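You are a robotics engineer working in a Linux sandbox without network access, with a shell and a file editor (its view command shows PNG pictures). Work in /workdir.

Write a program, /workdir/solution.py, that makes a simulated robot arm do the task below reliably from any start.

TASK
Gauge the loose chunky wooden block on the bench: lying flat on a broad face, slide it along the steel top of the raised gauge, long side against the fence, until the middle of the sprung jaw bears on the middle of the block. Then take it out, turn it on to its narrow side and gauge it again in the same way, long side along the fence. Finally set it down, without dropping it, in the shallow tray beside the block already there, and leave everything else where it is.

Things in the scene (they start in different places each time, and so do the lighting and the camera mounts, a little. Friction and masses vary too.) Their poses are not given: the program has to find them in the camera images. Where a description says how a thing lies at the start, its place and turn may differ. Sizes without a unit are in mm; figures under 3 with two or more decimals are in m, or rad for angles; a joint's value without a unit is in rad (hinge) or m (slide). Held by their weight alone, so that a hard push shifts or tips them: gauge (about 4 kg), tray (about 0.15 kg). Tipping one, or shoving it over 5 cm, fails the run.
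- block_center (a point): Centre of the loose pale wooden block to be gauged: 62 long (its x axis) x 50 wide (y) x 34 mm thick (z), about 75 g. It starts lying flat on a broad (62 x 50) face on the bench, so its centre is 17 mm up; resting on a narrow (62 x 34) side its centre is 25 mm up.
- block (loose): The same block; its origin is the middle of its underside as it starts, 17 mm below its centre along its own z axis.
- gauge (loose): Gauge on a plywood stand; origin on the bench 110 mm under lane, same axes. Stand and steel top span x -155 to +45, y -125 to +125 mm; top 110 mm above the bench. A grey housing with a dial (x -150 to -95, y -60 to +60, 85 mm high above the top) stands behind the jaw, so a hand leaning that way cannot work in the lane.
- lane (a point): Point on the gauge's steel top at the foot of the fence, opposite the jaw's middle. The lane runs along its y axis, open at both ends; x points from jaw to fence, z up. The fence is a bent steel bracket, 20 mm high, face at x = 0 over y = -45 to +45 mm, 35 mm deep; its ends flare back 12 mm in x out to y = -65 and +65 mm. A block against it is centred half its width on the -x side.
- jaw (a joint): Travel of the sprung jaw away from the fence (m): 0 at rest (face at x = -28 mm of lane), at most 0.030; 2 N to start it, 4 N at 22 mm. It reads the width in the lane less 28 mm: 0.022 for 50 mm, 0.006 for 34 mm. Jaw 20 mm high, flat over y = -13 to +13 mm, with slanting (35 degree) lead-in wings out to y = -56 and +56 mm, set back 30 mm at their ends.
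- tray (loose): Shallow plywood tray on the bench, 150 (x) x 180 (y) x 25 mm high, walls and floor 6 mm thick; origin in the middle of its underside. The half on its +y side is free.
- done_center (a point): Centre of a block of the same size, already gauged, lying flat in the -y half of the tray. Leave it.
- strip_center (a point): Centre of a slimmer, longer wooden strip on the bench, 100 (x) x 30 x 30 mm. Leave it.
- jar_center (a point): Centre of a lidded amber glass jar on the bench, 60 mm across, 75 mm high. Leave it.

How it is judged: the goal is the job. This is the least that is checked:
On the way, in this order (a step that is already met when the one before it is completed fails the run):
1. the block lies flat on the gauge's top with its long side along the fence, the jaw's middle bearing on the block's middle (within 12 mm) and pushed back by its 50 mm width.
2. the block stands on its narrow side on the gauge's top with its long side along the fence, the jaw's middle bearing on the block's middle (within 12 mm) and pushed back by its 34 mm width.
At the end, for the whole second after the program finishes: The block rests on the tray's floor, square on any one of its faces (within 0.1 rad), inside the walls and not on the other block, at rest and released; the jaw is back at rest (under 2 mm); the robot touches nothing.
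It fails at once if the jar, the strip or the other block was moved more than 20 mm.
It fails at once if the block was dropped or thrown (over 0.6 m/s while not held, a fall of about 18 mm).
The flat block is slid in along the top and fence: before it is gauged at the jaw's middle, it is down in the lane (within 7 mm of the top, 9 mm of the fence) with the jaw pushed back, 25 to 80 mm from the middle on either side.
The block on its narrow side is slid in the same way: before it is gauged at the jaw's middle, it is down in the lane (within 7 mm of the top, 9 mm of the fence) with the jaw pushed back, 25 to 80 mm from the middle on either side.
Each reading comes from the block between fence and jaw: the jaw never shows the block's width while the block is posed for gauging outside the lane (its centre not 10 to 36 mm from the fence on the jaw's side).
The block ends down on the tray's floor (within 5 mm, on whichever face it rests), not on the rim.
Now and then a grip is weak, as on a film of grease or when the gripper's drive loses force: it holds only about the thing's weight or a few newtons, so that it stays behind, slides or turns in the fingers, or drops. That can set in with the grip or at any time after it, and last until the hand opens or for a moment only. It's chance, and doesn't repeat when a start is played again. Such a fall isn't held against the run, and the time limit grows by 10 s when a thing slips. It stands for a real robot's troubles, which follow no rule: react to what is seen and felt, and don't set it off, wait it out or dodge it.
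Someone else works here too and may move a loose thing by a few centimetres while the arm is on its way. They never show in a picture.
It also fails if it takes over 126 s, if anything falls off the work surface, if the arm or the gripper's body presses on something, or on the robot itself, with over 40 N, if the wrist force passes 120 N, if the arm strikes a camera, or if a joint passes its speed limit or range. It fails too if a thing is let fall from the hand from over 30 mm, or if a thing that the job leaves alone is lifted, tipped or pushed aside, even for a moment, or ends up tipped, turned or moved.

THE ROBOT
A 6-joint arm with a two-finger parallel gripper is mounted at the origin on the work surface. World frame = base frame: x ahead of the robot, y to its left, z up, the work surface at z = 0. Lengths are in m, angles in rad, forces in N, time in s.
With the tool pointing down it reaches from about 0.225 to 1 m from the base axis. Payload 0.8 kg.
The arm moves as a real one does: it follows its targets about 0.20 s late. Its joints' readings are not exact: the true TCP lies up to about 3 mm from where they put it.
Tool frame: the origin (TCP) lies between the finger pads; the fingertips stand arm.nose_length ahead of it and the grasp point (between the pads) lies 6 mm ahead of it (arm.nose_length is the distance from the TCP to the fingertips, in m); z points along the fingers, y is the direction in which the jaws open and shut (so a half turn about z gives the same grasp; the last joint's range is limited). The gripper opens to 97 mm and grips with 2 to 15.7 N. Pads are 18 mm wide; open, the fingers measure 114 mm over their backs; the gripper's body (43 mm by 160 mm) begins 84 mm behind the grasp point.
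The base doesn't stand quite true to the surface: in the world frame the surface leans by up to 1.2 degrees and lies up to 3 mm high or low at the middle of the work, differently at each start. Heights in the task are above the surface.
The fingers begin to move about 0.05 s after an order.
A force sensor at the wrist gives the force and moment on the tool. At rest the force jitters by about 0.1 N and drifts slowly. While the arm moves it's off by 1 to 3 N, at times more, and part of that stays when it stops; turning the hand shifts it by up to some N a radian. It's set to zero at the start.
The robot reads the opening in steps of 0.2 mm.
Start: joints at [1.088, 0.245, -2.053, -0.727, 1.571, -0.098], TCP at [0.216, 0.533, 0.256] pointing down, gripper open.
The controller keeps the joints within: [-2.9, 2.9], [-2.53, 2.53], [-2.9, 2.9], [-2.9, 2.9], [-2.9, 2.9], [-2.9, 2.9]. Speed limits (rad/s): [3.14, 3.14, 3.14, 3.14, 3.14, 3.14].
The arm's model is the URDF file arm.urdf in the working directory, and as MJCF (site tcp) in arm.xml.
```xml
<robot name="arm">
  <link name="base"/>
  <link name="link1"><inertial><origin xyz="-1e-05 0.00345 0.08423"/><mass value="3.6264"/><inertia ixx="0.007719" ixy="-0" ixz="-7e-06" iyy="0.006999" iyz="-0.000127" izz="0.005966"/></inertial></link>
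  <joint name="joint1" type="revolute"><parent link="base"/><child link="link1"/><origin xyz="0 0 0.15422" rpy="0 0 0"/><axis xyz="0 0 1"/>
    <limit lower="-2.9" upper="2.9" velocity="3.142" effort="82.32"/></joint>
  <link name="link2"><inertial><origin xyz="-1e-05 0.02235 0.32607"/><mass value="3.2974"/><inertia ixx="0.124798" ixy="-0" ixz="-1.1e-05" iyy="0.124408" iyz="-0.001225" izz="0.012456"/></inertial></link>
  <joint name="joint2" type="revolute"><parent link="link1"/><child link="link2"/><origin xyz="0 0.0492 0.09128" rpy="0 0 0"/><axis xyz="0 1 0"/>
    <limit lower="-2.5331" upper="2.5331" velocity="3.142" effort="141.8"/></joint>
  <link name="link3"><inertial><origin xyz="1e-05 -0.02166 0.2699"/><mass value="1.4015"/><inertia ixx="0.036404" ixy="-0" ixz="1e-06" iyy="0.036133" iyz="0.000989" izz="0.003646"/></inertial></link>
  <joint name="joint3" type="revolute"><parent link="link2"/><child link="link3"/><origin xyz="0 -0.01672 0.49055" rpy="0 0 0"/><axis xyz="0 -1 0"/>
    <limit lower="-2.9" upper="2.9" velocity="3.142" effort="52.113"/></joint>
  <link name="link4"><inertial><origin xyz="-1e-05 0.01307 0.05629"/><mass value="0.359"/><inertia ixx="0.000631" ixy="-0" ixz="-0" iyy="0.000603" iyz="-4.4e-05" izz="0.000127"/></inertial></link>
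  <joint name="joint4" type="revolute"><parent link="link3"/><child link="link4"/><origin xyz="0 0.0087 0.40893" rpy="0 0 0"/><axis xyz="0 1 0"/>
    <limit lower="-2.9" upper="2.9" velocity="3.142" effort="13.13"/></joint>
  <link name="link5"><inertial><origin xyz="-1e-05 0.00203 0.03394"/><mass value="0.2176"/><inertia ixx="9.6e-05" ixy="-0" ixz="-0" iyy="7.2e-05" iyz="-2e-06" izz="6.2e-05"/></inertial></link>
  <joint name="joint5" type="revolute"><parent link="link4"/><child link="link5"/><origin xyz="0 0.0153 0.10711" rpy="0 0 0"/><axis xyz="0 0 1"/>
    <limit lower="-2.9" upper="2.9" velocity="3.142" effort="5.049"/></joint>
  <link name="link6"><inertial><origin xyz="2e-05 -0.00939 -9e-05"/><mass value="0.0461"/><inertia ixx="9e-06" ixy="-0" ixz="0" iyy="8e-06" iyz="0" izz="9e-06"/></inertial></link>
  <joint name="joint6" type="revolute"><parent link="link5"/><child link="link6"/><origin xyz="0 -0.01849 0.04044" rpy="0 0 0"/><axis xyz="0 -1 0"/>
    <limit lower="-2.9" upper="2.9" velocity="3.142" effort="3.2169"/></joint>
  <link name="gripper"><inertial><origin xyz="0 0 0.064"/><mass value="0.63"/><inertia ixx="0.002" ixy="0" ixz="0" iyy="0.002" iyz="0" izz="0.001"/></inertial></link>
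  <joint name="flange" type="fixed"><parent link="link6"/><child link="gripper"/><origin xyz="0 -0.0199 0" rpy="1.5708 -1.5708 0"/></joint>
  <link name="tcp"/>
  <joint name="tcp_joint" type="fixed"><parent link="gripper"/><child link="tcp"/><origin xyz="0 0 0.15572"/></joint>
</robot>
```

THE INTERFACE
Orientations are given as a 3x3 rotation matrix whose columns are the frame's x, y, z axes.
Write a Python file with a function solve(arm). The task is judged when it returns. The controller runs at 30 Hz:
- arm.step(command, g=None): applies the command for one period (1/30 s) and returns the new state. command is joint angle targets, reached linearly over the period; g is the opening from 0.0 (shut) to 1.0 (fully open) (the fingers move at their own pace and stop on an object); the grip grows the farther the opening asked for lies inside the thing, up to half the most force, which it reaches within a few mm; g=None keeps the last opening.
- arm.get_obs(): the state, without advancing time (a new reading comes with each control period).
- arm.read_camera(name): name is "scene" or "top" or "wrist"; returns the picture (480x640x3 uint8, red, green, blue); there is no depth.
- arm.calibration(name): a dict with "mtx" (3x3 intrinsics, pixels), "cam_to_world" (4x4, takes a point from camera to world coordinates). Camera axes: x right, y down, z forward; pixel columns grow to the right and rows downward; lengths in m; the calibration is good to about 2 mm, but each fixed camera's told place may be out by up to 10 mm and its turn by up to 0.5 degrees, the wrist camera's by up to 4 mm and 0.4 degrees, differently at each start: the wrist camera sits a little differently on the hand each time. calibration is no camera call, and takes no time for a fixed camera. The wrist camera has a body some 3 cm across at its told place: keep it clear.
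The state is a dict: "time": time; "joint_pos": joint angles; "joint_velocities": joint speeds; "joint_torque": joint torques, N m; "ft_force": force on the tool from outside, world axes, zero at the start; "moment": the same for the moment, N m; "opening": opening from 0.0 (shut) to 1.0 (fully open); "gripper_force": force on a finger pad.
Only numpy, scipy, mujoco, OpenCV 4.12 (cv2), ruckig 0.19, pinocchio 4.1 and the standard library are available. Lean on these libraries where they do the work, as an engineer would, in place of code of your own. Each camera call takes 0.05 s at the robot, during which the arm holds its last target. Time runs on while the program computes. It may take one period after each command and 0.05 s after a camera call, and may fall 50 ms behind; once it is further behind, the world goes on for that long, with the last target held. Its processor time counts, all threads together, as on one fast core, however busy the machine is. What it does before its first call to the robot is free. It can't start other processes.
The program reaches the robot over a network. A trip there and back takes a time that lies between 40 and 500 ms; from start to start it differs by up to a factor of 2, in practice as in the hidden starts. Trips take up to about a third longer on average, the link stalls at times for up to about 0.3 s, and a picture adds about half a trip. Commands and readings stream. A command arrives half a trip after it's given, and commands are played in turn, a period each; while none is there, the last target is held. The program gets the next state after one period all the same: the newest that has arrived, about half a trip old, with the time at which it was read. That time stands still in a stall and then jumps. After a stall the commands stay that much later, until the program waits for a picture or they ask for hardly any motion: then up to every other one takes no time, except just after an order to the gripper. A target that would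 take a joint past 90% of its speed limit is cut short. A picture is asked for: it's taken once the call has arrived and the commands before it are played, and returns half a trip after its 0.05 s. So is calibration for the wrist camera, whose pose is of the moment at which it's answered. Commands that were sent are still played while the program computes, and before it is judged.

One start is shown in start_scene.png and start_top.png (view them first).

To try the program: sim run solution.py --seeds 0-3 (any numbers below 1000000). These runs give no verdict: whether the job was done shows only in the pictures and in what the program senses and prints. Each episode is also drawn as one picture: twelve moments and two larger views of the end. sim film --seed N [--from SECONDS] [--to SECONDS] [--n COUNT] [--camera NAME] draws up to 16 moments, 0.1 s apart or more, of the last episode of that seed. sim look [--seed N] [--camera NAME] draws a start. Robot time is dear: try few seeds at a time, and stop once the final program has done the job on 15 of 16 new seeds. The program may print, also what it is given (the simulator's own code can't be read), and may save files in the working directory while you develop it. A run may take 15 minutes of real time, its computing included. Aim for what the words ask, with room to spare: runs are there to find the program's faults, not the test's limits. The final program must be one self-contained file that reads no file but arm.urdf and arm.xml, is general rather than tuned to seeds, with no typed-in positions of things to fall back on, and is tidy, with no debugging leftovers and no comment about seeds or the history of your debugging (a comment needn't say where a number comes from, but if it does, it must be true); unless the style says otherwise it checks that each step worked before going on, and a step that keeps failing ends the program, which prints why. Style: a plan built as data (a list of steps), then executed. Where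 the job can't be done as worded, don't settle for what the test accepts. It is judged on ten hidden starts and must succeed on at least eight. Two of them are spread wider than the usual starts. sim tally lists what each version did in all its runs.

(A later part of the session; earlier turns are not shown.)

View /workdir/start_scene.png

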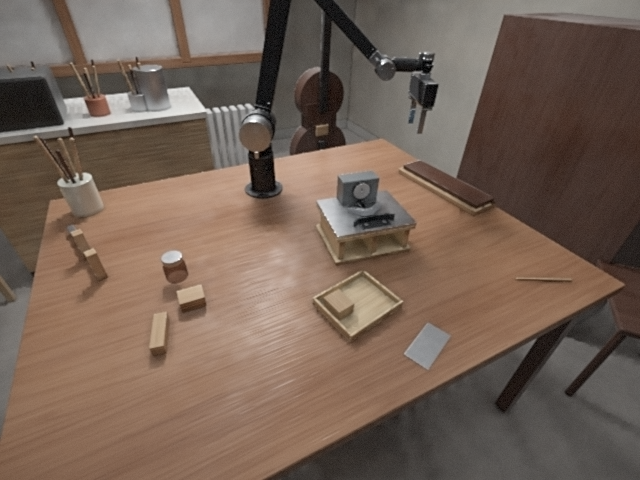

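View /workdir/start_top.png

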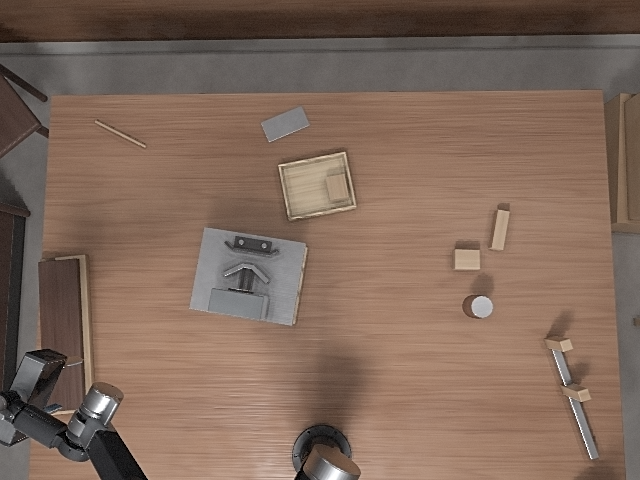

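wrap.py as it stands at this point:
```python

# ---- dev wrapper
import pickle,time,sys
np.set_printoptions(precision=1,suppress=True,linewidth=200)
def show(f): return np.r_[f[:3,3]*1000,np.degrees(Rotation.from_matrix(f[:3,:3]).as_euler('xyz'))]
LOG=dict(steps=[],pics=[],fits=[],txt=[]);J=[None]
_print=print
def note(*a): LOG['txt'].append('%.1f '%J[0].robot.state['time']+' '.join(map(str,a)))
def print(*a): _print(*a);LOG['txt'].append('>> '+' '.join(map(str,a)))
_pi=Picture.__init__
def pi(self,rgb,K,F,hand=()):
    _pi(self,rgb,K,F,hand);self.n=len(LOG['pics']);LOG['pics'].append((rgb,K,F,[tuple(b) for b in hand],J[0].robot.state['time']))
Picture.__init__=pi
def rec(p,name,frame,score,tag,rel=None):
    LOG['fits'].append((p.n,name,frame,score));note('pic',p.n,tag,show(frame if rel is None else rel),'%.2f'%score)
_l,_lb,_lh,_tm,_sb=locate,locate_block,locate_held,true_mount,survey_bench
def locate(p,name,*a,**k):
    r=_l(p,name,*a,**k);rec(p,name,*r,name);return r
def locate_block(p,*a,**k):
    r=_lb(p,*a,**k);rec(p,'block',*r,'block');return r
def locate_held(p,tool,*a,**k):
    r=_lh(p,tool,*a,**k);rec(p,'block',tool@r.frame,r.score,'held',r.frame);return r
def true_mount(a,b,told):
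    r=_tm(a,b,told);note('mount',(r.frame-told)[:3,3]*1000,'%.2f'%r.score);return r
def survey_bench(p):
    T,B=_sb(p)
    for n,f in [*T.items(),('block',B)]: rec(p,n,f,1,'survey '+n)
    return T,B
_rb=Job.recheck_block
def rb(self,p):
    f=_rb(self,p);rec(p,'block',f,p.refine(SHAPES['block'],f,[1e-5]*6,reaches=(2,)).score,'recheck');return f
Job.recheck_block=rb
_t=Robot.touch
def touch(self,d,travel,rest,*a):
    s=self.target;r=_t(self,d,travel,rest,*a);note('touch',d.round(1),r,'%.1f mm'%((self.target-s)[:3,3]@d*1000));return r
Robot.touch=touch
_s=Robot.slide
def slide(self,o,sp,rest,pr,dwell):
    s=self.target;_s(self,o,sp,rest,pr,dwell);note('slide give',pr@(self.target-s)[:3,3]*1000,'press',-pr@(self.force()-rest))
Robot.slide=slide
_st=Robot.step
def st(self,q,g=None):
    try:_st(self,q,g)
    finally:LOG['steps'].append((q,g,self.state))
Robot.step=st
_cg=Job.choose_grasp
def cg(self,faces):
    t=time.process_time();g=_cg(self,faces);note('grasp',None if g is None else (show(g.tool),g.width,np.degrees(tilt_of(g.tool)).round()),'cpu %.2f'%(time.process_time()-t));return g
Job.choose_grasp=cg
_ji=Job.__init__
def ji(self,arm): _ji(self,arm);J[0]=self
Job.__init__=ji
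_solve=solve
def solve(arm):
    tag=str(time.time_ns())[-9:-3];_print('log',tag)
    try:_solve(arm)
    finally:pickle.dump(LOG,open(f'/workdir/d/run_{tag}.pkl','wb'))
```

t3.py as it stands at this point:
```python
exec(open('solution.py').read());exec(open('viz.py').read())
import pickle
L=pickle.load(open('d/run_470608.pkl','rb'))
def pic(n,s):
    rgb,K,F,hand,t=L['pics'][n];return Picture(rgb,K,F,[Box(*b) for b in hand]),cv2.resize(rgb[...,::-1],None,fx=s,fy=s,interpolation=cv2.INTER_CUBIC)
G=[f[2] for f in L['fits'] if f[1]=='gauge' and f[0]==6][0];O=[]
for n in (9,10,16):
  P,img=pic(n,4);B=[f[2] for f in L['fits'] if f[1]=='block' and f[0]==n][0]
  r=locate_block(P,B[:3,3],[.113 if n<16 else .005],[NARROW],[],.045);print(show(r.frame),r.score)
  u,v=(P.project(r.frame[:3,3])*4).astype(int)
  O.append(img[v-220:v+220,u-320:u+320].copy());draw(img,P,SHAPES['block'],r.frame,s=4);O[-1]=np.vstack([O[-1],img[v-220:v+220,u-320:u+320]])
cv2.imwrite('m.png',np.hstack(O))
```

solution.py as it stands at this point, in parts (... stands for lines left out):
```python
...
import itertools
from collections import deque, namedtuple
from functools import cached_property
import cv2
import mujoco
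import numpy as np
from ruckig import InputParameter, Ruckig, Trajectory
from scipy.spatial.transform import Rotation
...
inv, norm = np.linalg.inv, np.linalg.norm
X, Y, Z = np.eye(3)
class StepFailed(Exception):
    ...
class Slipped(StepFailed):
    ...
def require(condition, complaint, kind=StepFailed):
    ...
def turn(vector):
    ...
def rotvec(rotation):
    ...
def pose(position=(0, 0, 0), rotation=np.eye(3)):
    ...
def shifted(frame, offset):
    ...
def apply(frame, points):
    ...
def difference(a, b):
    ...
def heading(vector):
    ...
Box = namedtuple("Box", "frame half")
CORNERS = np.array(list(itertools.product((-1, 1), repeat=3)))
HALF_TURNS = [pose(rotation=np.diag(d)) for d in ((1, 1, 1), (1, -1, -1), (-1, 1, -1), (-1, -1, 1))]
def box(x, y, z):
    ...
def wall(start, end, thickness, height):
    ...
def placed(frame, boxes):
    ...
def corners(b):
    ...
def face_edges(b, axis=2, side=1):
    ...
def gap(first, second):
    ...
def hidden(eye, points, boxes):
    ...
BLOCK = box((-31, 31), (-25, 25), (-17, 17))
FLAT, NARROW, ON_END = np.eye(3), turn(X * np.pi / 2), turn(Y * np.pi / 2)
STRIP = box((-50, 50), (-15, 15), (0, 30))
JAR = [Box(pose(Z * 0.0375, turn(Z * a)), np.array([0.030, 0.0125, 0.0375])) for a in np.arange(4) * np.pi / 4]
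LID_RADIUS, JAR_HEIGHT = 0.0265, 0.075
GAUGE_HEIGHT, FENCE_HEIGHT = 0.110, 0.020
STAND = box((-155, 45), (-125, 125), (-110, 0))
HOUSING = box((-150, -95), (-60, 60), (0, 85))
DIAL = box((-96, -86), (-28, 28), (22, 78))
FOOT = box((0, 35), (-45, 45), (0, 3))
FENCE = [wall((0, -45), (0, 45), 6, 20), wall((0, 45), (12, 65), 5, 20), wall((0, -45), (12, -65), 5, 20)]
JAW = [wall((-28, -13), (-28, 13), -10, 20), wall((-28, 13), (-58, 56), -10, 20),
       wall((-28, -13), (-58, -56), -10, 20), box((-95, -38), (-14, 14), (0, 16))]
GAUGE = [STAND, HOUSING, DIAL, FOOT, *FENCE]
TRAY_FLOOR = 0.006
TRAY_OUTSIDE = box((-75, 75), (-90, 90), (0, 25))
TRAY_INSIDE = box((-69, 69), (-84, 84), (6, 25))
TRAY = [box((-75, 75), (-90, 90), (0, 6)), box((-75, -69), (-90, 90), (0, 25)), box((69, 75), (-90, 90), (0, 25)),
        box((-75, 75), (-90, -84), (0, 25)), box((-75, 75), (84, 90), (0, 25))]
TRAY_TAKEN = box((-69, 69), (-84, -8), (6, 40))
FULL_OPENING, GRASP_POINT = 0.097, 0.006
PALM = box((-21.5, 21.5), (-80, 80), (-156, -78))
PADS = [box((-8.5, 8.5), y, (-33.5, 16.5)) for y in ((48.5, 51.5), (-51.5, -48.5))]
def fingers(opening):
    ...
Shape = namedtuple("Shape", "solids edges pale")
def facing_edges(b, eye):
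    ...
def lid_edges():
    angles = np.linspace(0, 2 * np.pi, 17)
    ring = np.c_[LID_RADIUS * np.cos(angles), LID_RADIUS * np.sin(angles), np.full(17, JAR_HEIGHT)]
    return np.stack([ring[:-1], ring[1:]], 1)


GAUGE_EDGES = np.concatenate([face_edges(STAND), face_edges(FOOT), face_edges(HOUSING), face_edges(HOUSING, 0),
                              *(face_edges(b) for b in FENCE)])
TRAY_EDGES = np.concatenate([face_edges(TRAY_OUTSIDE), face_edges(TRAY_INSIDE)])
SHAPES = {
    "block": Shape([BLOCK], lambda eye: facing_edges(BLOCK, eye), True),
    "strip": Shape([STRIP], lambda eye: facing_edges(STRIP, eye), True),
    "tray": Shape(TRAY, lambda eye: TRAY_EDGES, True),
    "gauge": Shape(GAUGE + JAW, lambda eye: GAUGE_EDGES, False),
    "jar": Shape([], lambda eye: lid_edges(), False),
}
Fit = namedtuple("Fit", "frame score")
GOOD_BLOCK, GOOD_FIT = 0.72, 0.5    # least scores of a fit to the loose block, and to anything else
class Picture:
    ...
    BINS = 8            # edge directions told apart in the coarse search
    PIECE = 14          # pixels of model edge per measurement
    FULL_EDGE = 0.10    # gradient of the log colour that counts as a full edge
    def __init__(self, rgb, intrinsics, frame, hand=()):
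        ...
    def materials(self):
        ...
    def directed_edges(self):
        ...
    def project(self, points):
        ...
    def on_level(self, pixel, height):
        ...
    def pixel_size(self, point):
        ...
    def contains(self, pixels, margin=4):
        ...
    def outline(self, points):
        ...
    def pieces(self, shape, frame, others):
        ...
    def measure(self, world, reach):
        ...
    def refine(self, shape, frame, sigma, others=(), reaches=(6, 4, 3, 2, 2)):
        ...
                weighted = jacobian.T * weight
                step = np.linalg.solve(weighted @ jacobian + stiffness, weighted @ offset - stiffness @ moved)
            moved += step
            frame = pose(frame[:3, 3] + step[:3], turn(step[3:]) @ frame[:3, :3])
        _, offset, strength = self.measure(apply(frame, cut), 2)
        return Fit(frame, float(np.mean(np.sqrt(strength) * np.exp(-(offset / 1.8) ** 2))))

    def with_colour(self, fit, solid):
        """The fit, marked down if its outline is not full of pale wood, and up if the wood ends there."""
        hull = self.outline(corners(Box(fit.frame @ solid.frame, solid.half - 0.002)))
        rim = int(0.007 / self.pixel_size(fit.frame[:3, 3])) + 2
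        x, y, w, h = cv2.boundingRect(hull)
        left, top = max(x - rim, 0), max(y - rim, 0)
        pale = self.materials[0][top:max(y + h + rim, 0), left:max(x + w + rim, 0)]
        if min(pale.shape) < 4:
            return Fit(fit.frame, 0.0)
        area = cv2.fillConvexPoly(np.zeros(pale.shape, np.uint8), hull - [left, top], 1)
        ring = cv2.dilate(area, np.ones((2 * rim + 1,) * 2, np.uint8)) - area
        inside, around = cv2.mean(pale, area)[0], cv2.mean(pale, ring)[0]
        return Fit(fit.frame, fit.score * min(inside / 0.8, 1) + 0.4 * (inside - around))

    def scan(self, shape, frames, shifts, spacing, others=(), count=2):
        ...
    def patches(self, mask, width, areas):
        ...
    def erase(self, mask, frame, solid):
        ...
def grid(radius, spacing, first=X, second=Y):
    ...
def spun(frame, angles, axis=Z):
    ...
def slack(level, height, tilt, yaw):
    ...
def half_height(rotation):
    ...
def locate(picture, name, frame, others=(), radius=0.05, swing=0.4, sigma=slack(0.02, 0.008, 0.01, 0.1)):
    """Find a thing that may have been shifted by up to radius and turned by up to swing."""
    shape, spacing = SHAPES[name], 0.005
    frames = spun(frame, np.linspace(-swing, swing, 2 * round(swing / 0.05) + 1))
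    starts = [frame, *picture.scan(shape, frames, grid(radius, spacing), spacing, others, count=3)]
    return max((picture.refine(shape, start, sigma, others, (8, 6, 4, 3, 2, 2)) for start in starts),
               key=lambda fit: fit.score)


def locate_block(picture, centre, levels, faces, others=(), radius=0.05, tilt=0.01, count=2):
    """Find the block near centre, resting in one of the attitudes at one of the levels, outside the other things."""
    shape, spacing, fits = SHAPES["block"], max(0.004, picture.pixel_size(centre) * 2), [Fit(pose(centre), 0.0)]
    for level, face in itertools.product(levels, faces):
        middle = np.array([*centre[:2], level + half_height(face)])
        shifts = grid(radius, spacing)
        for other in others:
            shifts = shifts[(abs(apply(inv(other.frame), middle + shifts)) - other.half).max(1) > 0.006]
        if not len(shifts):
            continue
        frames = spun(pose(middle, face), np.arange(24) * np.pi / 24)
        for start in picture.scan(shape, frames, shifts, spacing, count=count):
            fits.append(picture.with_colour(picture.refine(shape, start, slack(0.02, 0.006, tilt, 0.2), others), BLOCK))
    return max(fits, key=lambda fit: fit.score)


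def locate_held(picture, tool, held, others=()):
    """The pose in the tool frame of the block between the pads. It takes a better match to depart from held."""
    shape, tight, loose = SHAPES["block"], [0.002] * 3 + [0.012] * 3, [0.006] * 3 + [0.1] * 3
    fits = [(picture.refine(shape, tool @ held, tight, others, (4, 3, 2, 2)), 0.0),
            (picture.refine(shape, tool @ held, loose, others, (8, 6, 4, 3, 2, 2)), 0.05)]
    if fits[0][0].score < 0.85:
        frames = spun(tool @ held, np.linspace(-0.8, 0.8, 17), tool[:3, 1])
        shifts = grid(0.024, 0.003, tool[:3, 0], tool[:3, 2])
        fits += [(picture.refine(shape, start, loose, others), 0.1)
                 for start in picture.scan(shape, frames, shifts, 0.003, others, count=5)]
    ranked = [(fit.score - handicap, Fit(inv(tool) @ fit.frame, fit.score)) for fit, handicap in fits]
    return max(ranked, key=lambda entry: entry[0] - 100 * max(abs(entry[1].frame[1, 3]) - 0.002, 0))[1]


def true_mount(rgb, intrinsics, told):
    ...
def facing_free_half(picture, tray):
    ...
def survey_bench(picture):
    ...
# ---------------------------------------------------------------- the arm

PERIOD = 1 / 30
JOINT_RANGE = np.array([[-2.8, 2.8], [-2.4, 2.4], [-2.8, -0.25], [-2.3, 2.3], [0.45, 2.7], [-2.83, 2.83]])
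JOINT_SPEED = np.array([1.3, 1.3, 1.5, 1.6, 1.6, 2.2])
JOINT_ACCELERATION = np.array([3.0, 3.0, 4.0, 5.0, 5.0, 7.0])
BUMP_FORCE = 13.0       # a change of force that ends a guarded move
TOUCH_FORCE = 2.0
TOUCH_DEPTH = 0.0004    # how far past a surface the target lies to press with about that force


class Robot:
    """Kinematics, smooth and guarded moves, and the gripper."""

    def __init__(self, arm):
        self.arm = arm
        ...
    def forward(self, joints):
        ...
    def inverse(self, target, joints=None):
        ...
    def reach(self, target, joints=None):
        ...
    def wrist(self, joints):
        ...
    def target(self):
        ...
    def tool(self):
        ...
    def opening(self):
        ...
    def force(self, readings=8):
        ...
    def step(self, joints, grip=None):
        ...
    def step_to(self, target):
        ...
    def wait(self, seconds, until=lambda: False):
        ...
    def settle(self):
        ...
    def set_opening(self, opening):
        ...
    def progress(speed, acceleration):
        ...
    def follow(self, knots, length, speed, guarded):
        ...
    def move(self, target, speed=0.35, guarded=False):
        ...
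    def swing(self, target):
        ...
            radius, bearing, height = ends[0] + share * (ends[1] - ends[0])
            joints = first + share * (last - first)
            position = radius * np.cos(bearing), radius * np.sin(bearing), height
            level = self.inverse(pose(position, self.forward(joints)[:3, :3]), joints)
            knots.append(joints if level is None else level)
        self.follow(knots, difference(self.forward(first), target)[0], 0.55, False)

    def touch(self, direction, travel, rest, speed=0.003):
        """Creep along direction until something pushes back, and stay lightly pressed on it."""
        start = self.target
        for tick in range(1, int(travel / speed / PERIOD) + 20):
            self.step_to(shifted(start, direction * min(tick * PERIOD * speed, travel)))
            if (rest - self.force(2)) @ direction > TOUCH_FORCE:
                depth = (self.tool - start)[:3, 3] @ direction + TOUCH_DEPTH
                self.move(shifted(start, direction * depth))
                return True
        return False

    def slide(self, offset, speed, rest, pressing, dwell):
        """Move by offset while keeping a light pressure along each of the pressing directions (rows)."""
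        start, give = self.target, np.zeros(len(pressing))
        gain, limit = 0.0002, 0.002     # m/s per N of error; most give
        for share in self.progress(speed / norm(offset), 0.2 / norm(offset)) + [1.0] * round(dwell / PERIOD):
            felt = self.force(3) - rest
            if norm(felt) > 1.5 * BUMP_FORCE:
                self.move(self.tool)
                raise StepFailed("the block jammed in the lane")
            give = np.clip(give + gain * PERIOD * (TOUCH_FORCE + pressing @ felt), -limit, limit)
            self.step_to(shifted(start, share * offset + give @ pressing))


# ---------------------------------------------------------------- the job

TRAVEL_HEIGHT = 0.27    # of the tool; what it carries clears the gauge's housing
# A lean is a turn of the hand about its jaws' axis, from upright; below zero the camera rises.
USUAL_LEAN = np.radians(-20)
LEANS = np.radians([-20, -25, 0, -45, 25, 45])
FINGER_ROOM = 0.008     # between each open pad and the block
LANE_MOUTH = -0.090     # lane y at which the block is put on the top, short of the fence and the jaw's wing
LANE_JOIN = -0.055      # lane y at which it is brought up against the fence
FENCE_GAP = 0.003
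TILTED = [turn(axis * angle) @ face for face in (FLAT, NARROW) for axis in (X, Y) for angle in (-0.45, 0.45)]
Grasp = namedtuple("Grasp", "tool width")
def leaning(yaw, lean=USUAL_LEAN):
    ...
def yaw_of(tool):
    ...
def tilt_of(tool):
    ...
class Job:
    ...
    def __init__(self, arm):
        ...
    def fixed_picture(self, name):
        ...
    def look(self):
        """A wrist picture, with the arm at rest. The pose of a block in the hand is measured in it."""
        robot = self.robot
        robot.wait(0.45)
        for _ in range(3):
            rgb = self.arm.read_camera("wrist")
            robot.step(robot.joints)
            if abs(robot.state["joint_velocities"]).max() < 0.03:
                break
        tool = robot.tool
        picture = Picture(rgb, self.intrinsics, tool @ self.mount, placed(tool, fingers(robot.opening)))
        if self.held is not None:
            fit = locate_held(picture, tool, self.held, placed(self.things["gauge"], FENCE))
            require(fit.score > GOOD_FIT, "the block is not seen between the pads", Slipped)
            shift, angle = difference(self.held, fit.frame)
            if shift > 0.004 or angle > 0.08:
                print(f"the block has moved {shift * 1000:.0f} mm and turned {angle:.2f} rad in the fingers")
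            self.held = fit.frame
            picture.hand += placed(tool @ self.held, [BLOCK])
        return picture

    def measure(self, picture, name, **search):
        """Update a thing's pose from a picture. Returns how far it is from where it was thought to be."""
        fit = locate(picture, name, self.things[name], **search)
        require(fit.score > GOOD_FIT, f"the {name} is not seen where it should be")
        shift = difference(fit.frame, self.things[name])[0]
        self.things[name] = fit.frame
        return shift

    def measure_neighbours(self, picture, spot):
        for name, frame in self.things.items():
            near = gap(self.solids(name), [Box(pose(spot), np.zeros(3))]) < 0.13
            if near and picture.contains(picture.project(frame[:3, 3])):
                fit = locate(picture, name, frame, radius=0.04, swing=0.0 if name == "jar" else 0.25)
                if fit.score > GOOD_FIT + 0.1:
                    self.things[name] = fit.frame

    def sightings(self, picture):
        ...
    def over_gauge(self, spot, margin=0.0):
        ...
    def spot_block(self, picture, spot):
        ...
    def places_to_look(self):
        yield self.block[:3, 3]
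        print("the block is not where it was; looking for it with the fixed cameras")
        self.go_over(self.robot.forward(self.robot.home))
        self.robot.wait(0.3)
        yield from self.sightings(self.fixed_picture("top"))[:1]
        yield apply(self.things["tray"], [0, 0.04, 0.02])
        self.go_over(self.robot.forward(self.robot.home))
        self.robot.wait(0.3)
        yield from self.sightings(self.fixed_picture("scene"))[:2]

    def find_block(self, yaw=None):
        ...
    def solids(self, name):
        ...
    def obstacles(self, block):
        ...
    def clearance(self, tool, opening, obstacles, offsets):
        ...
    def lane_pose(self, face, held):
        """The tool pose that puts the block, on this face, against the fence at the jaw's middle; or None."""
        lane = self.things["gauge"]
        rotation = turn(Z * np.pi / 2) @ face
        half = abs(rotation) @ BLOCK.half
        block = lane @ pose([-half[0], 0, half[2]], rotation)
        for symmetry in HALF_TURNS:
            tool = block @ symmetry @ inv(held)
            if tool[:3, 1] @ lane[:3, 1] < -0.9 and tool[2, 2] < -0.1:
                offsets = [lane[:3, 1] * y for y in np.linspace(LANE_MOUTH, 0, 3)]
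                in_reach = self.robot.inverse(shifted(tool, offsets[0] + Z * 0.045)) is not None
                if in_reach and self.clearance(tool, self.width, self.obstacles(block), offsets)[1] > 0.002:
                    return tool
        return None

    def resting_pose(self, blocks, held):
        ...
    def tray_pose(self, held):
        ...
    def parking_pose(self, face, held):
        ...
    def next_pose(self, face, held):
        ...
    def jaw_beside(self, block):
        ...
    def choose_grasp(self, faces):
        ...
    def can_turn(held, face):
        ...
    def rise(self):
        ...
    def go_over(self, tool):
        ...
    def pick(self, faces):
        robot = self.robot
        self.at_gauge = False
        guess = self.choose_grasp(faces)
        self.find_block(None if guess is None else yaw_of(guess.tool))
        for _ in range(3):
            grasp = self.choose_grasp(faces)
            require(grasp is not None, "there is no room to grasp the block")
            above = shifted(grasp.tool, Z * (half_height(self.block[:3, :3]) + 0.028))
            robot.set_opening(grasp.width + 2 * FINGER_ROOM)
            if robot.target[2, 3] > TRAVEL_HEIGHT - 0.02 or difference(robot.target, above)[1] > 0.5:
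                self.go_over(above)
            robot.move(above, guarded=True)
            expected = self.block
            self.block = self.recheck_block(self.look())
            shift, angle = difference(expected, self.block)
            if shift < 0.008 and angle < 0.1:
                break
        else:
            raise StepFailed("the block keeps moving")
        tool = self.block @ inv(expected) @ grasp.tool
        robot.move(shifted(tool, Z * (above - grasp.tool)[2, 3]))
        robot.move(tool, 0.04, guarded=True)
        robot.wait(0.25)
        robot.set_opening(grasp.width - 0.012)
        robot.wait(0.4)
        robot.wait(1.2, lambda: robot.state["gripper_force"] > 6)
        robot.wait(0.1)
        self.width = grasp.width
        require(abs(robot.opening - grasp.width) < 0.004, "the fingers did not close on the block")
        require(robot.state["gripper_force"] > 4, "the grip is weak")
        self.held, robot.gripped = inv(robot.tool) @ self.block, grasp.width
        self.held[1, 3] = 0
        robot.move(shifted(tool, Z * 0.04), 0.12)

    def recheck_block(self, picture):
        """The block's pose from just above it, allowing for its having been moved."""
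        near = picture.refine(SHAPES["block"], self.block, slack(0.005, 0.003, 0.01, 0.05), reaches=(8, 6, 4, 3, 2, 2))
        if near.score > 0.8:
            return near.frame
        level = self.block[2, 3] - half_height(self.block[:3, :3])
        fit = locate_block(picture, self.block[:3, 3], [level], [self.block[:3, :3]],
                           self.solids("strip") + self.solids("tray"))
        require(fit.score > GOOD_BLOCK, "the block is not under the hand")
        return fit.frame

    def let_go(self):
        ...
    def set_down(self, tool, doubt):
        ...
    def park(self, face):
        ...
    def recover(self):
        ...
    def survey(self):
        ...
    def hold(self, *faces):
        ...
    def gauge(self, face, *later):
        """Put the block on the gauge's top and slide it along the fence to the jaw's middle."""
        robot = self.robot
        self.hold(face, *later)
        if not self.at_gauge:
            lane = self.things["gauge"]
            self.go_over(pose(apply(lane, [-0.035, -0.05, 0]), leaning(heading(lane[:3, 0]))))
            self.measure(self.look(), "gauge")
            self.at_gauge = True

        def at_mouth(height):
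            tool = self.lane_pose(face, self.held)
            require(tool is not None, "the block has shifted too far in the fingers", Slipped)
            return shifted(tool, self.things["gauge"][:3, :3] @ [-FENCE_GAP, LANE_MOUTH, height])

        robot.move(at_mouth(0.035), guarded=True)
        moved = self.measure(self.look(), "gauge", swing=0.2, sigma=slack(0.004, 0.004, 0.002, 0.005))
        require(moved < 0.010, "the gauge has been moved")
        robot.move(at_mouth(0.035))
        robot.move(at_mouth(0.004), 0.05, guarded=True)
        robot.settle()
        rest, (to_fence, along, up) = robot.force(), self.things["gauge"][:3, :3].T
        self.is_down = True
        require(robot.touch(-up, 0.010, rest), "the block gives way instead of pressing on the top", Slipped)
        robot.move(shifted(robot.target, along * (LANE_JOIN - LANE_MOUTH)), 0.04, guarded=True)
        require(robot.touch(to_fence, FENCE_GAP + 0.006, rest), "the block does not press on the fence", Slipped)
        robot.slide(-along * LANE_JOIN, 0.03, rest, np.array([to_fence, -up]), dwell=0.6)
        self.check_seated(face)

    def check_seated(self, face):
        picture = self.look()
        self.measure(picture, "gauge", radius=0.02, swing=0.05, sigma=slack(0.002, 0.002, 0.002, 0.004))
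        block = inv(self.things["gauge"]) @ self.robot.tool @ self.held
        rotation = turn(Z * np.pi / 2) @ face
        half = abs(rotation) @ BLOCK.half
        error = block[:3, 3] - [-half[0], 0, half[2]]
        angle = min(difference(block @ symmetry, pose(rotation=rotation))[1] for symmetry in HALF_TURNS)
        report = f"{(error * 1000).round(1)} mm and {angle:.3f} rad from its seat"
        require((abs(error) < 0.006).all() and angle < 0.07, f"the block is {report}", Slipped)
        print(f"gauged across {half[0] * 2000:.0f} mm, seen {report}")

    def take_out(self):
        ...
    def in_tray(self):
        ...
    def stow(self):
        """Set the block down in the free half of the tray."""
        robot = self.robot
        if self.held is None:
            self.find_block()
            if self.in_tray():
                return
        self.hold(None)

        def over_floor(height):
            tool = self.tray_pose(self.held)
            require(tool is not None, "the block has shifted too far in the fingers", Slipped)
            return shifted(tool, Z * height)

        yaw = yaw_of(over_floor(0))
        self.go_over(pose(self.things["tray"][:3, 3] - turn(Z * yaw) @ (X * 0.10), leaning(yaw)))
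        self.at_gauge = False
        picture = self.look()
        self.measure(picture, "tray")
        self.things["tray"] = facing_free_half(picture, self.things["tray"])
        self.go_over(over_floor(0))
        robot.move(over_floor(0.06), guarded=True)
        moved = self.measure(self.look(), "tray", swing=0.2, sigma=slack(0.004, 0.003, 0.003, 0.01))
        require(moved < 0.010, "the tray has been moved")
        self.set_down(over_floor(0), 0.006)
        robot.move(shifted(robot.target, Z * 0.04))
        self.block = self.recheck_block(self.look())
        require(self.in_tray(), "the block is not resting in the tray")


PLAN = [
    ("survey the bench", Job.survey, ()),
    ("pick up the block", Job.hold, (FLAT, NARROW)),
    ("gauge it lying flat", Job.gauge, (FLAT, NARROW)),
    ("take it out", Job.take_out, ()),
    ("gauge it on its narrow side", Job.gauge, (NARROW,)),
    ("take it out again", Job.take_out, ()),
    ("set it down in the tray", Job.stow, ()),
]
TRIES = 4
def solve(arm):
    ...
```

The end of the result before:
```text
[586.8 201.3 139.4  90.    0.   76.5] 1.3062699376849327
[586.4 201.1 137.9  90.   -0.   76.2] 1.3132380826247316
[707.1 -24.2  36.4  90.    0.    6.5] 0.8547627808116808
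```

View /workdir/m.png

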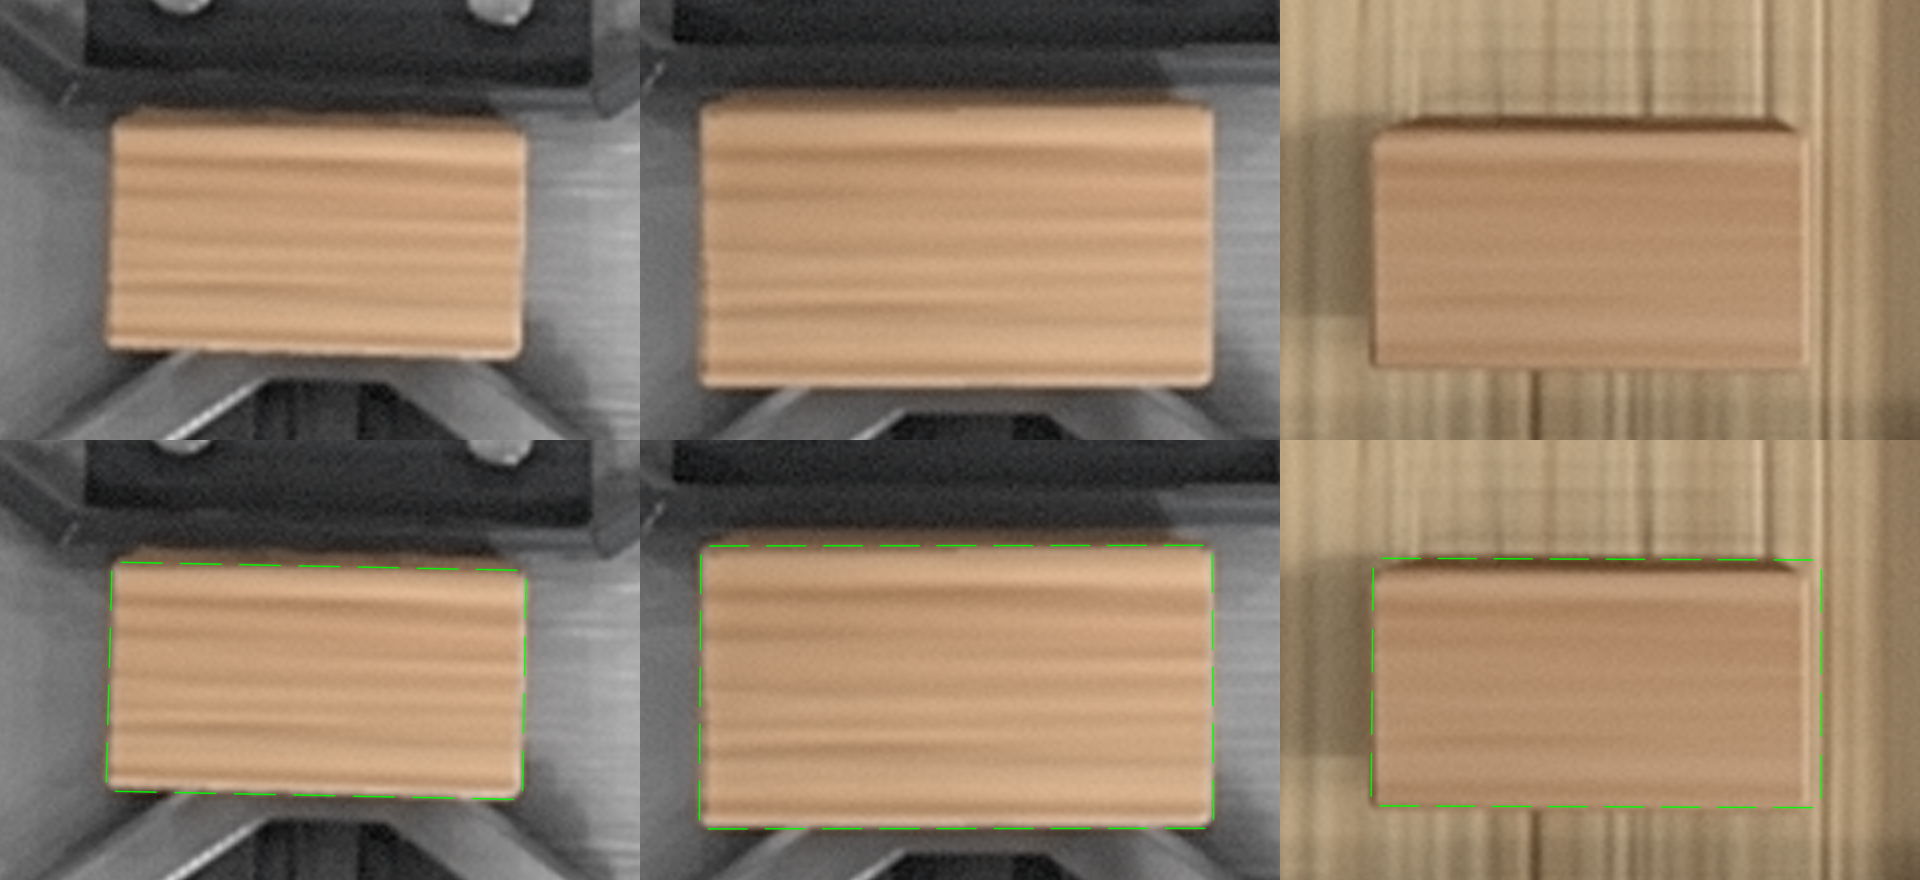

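```bash
cd /workdir; python - <<'E'
exec(open('ed.py').read())
rep("    def with_colour(",'''    def polish(self, shape, fit, sigma, others=()):
        """Refine again from a few pixels away, in case the fit has caught on a neighbouring edge."""
        sideways = 3 * self.pixel_size(fit.frame[:3, 3]) * self.frame[:3, :2].T
        nudges = [*sideways, *-sideways, 0.03 * (fit.frame[:3, 3] - self.eye), 0.03 * (self.eye - fit.frame[:3, 3])]
        fits = [self.refine(shape, shifted(fit.frame, nudge), sigma, others, (3, 2, 2, 2)) for nudge in nudges]
        return max([fit, *fits], key=lambda f: f.score)

    def with_colour(''')
cut("    starts = [frame, *picture.scan(","\n\ndef locate_block",'''    reaches = (8, 6, 4, 3, 2, 2)
    unmoved = picture.polish(shape, picture.refine(shape, frame, sigma, others, reaches), sigma, others)
    moved = max((picture.refine(shape, start, sigma, others, reaches)
                 for start in picture.scan(shape, frames, grid(radius, spacing), spacing, others, count=3)),
                key=lambda fit: fit.score)
    return picture.polish(shape, moved, sigma, others) if moved.score > unmoved.score + 0.08 else unmoved
''')
cut("    shape, spacing, fits = SHAPES[\"block\"]","    for level, face",'''    shape, spacing, fits = SHAPES["block"], max(0.004, picture.pixel_size(centre) * 2), []
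    sigma = slack(0.02, 0.006, tilt, 0.2)
''')
cut("            fits.append(picture.with_colour(picture.refine(shape, start, slack(0.02, 0.006, tilt","\n\ndef locate_held",'''            fits.append(picture.refine(shape, start, sigma, others))
    likely = sorted(fits, key=lambda fit: picture.with_colour(fit, BLOCK).score)[-6:]
    return max((picture.with_colour(picture.polish(shape, fit, sigma, others), BLOCK) for fit in likely),
               key=lambda fit: fit.score, default=Fit(pose(centre), 0.0))
''')
rep("(8, 6, 4, 3, 2, 2)), 0.05)]","(8, 6, 4, 3, 2, 2)), 0.08)]")
rep("""                              *(face_edges(b) for b in FENCE)])""","""                              *(face_edges(b) for b in FENCE), *(face_edges(b, 0) for b in FENCE[1:])])""")
cut("        near = picture.refine(SHAPES[\"block\"]","        level = self.block",'''        shape, sigma = SHAPES["block"], slack(0.005, 0.003, 0.01, 0.05)
        near = picture.polish(shape, picture.refine(shape, self.block, sigma, reaches=(8, 6, 4, 3, 2, 2)), sigma)
        if near.score > 0.85:
            return near.frame
''')
rep("TOUCH_FORCE = 2.0\nTOUCH_DEPTH = 0.0004    # how far past a surface the target lies to press with about that force\n","LIGHT_PRESS, FIRM_PRESS = 2.0, 4.5\nFRICTION = 0.5          # allowed for between the block and what it is pressed on\n")
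cut("    def touch(","\n\n# ---------------------------------------------------------------- the job",'''    def touch(self, direction, travel, rest, speed=0.003):
        """Creep along direction until something pushes back, and stay there. rest is the force when free."""
        start = self.target
        for tick in range(1, int(travel / speed / PERIOD) + 20):
            self.step_to(shifted(start, direction * min(tick * PERIOD * speed, travel)))
            felt = self.force(2) - rest
            drag = FRICTION * max(felt[2], 0) * norm(direction[:2])
            if -felt @ direction > LIGHT_PRESS + drag:
                self.move(shifted(start, direction * ((self.tool - start)[:3, 3] @ direction)))
                return True
        return False

    def slide(self, offset, speed, rest, pressing, dwell=0.0):
        """Move by offset, keeping a light press along each row of pressing; then dwell until it is felt on each."""
        start, give = self.target, np.zeros(len(pressing))
        gain, limit = 0.0003, 0.0025    # m/s per N of error; most give
        shares = self.progress(speed / norm(offset), 0.1 / norm(offset))
        for tick, share in enumerate(shares + [1.0] * round(dwell / PERIOD)):
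            felt = self.force(3) - rest
            if norm(felt) > 1.5 * BUMP_FORCE:
                self.move(self.tool)
                raise StepFailed("the block jammed in the lane")
            press = -pressing @ felt
            if tick * PERIOD > len(shares) * PERIOD + 0.7 and (press > LIGHT_PRESS / 2).all():
                break
            error = np.clip(np.clip(press, LIGHT_PRESS, FIRM_PRESS) - press, -3, 3)
            give = np.clip(give + gain * PERIOD * error, -limit, limit)
            self.step_to(shifted(start, share * offset + give @ pressing))
        return press
''')
cut("    def measure(self, picture, name","    def measure_neighbours",'''    def measure(self, picture, name):
        fit = locate(picture, name, self.things[name])
        require(fit.score > GOOD_FIT, f"the {name} is not seen where it should be")
        self.things[name] = fit.frame

    def confirm(self, picture, name):
        """Check from close by that a thing has stayed put. Only a view from above is good enough to improve its pose."""
        fit = locate(picture, name, self.things[name], swing=0.2, sigma=slack(0.003, 0.003, 0.002, 0.004))
        require(fit.score > GOOD_FIT - 0.1, f"the {name} is not seen where it should be")
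        require(difference(fit.frame, self.things[name])[0] < 0.012, f"the {name} has been moved")
        if picture.frame[2, 2] < -0.7:
            self.things[name] = fit.frame

''')
cut('        moved = self.measure(self.look(), "gauge"',"        robot.move(at_mouth(0.035))",'        self.confirm(self.look(), "gauge")\n')
cut('        moved = self.measure(self.look(), "tray"',"        self.set_down(over_floor",'        self.confirm(self.look(), "tray")\n')
cut("        robot.move(shifted(robot.target, along * (LANE_JOIN","        rotation = turn(Z * np.pi / 2) @ face\n        half = abs(rotation) @ BLOCK.half\n        error",'''        robot.slide(along * (LANE_JOIN - LANE_MOUTH), 0.03, rest, np.array([-up]))
        robot.wait(0.4)
        require(robot.touch(to_fence, FENCE_GAP + 0.006, rest), "the block does not press on the fence", Slipped)
        press = robot.slide(-along * LANE_JOIN, 0.025, rest, np.array([to_fence, -up]), dwell=3.0)
        require((press > -1).all(), "the block does not stay against the fence and the top", Slipped)
        self.check_seated(face)

    def check_seated(self, face):
        lane = self.look().refine(SHAPES["gauge"], self.things["gauge"], slack(0.002, 0.002, 0.004, 0.004))
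        require(lane.score > GOOD_FIT - 0.1, "the gauge has been moved")
        block = inv(lane.frame) @ self.robot.tool @ self.held
''')
rep('''robot.wait(0.25)
        robot.set_opening(grasp.width - 0.012)''','''robot.wait(0.3)
        robot.set_opening(grasp.width - 0.012)''')
rep('''placed(self.things["gauge"], FENCE))''','''self.solids("gauge")[2:])''')
save()
w=open('wrap.py').read()
w=w.replace("def slide(self,o,sp,rest,pr,dwell):\n    s=self.target;_s(self,o,sp,rest,pr,dwell);note('slide give',pr@(self.target-s)[:3,3]*1000,'press',-pr@(self.force()-rest))","def slide(self,o,sp,rest,pr,dwell=0):\n    s=self.target;r=_s(self,o,sp,rest,pr,dwell);note('slide give',pr@(self.target-s)[:3,3]*1000,'press',r);return r")
w=w.replace("_st=Robot.step","""_cs=Job.check_seated
def cs(self,f):
    try:_cs(self,f)
    finally:
        rgb,K,F,h,t=LOG['pics'][-1];p=Picture(rgb,K,F,[Box(*b) for b in h]);LOG['pics'].pop();p.n-=1;p.hand+=placed(self.robot.tool@self.held,[BLOCK]);rec(p,'gauge',*p.refine(SHAPES["gauge"], self.things["gauge"], slack(0.002, 0.002, 0.004, 0.004)),'seat gauge')
Job.check_seated=cs
_st=Robot.step""")
w=w.replace("[tuple(b) for b in hand],J","self.hand,J").replace("finally:pickle.dump(LOG","finally:\n        LOG['pics']=[(a,b,c,[tuple(x) for x in h],t) for a,b,c,h,t in LOG['pics']]\n        pickle.dump(LOG")
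open('wrap.py','w').write(w)
E
cat > t4.py <<'E'
exec(open('solution.py').read());exec(open('viz.py').read())
import pickle,time
L=pickle.load(open('d/run_470608.pkl','rb'))
def pic(n):
    rgb,K,F,hand,t=L['pics'][n];return Picture(rgb,K,F,[Box(*b) for b in hand])
get=lambda n,name:[f[2] for f in L['fits'] if f[1]==name and f[0]==n][0]
G=get(6,'gauge')
rng=np.random.default_rng(0)
for i in range(5):
    t=time.time();r=locate_block(pic(9),np.array([.58,.2,0])+rng.normal(0,.005,3),[.113,.133],[FLAT,NARROW,ON_END],placed(G,GAUGE[:2]),.045);print(show(r.frame),r.score,time.time()-t)
P=pic(7);P.hand+=placed(get(7,'block'),[BLOCK])
for d in ([0,0,0],[.03,0,0],[0,.03,0],[-.02,-.02,0]):
    r=locate(P,'gauge',shifted(G,d),swing=.2,sigma=slack(0.003, 0.003, 0.002, 0.004));print(show(r.frame),r.score)
E
python t4.py; cat solution.py wrap.py > dev.py; sim run dev.py --seeds 1-3
```

```text
[586.7 201.3 138.9  90.    0.   76.5] 1.319700596042881 0.631497859954834
[586.7 201.3 138.8  90.    0.   76.5] 1.3185225674540573 0.5768296718597412
[586.8 201.3 139.3  90.    0.   76.5] 1.317766293423956 0.589320182800293
[586.7 201.3 138.6  90.    0.   76.5] 1.3171742072354622 0.6212668418884277
[586.7 201.3 138.8  90.    0.   76.5] 1.3198430881689878 0.606473445892334
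[602.2 194.3 111.5   0.7   0.4 -13.5] 0.6725384299539388
[602.  194.9 111.4   0.8   0.4 -13.5] 0.6620597795399276
[598.4 231.1 111.6   0.9   0.2 -14.1] 0.5611555665505282
[581.7 173.9 114.7   0.9   0.2 -14.2] 0.42985351453487597
seed 1: ran (118.99 s, 2.05 s of it while the program computed)
  peaks (forces smoothed over 0.04 s; joint_speed as a share of its limit): {'wrist_N': 18.7, 'joint_speed': 0.69}
  printed:
    log 256672
      0.0 s  survey the bench: done
     10.1 s  pick up the block: done
    gauged across 50 mm, seen [ 0.3 -0.7  1.6] mm and 0.006 rad from its seat
     29.9 s  gauge it lying flat: done
     31.9 s  take it out: done
    the block has moved 1 mm and turned 0.11 rad in the fingers
    the block has moved 5 mm and turned 0.04 rad in the fingers
     45.6 s  gauge it on its narrow side: the block is [-7.  -0.1  7.9] mm and 0.034 rad from its seat
    the block has moved 2 mm and turned 0.09 rad in the fingers
     74.8 s  gauge it on its narrow side: the gauge has been moved
    gauged across 34 mm, seen [-4.8 -1.5  5.7] mm and 0.039 rad from its seat
    103.3 s  gauge it on its narrow side: done
    105.3 s  take it out again: done
    117.4 s  set it down in the tray: done
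seed 2: stopped at 136.01 s: out of time (136.01 s, 2.32 s of it while the program computed)
  peaks (forces smoothed over 0.04 s; joint_speed as a share of its limit): {'wrist_N': 14.6, 'joint_speed': 0.7}; upsets: ['block was moved 19 mm at 6.4 s']
  printed:
    log 156944
      0.0 s  survey the bench: done
     12.1 s  pick up the block: done
    gauged across 50 mm, seen [ 0.  -0.3  0.7] mm and 0.012 rad from its seat
     30.9 s  gauge it lying flat: done
     32.9 s  take it out: done
    the block has moved 2 mm and turned 0.17 rad in the fingers
     50.3 s  gauge it on its narrow side: the block is [-2.3  0.   1.3] mm and 0.162 rad from its seat
    the block has moved 2 mm and turned 0.11 rad in the fingers
     79.2 s  gauge it on its narrow side: the gauge has been moved
    gauged across 34 mm, seen [-1.2 -4.5  0.1] mm and 0.004 rad from its seat
    106.7 s  gauge it on its narrow side: done
    108.7 s  take it out again: done
    the block gave way in the fingers as it was set down
    123.5 s  set it down in the tray: the block is not resting in the tray
seed 3: ran (100.85 s, 1.72 s of it while the program computed)
  peaks (forces smoothed over 0.04 s; joint_speed as a share of its limit): {'wrist_N': 15.92, 'joint_speed': 0.46}; upsets: ['block was moved 25 mm at 3.4 s']
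  printed:
    log 249886
      0.0 s  survey the bench: done
      9.9 s  pick up the block: done
    gauged across 50 mm, seen [-0.   0.5  3.2] mm and 0.002 rad from its seat
     28.1 s  gauge it lying flat: done
     30.1 s  take it out: done
     33.1 s  gauge it on its narrow side: the gauge has been moved
    the block has moved 2 mm and turned 0.13 rad in the fingers
     50.5 s  gauge it on its narrow side: the block is [-3.2  1.  -2.2] mm and 0.135 rad from its seat
    the block has moved 2 mm and turned 0.10 rad in the fingers
     75.9 s  gauge it on its narrow side: the gauge has been moved
    the block has moved 2 mm and turned 0.10 rad in the fingers
     99.4 s  gauge it on its narrow side: the gauge has been moved
    giving up: could not gauge it on its narrow side in 4 tries
seed 1 drawn, picture: /workdir/pics/film_22_1.png
seed 2 drawn, picture: /workdir/pics/film_22_2.png
seed 3 drawn, picture: /workdir/pics/film_22_3.png
3 run
```

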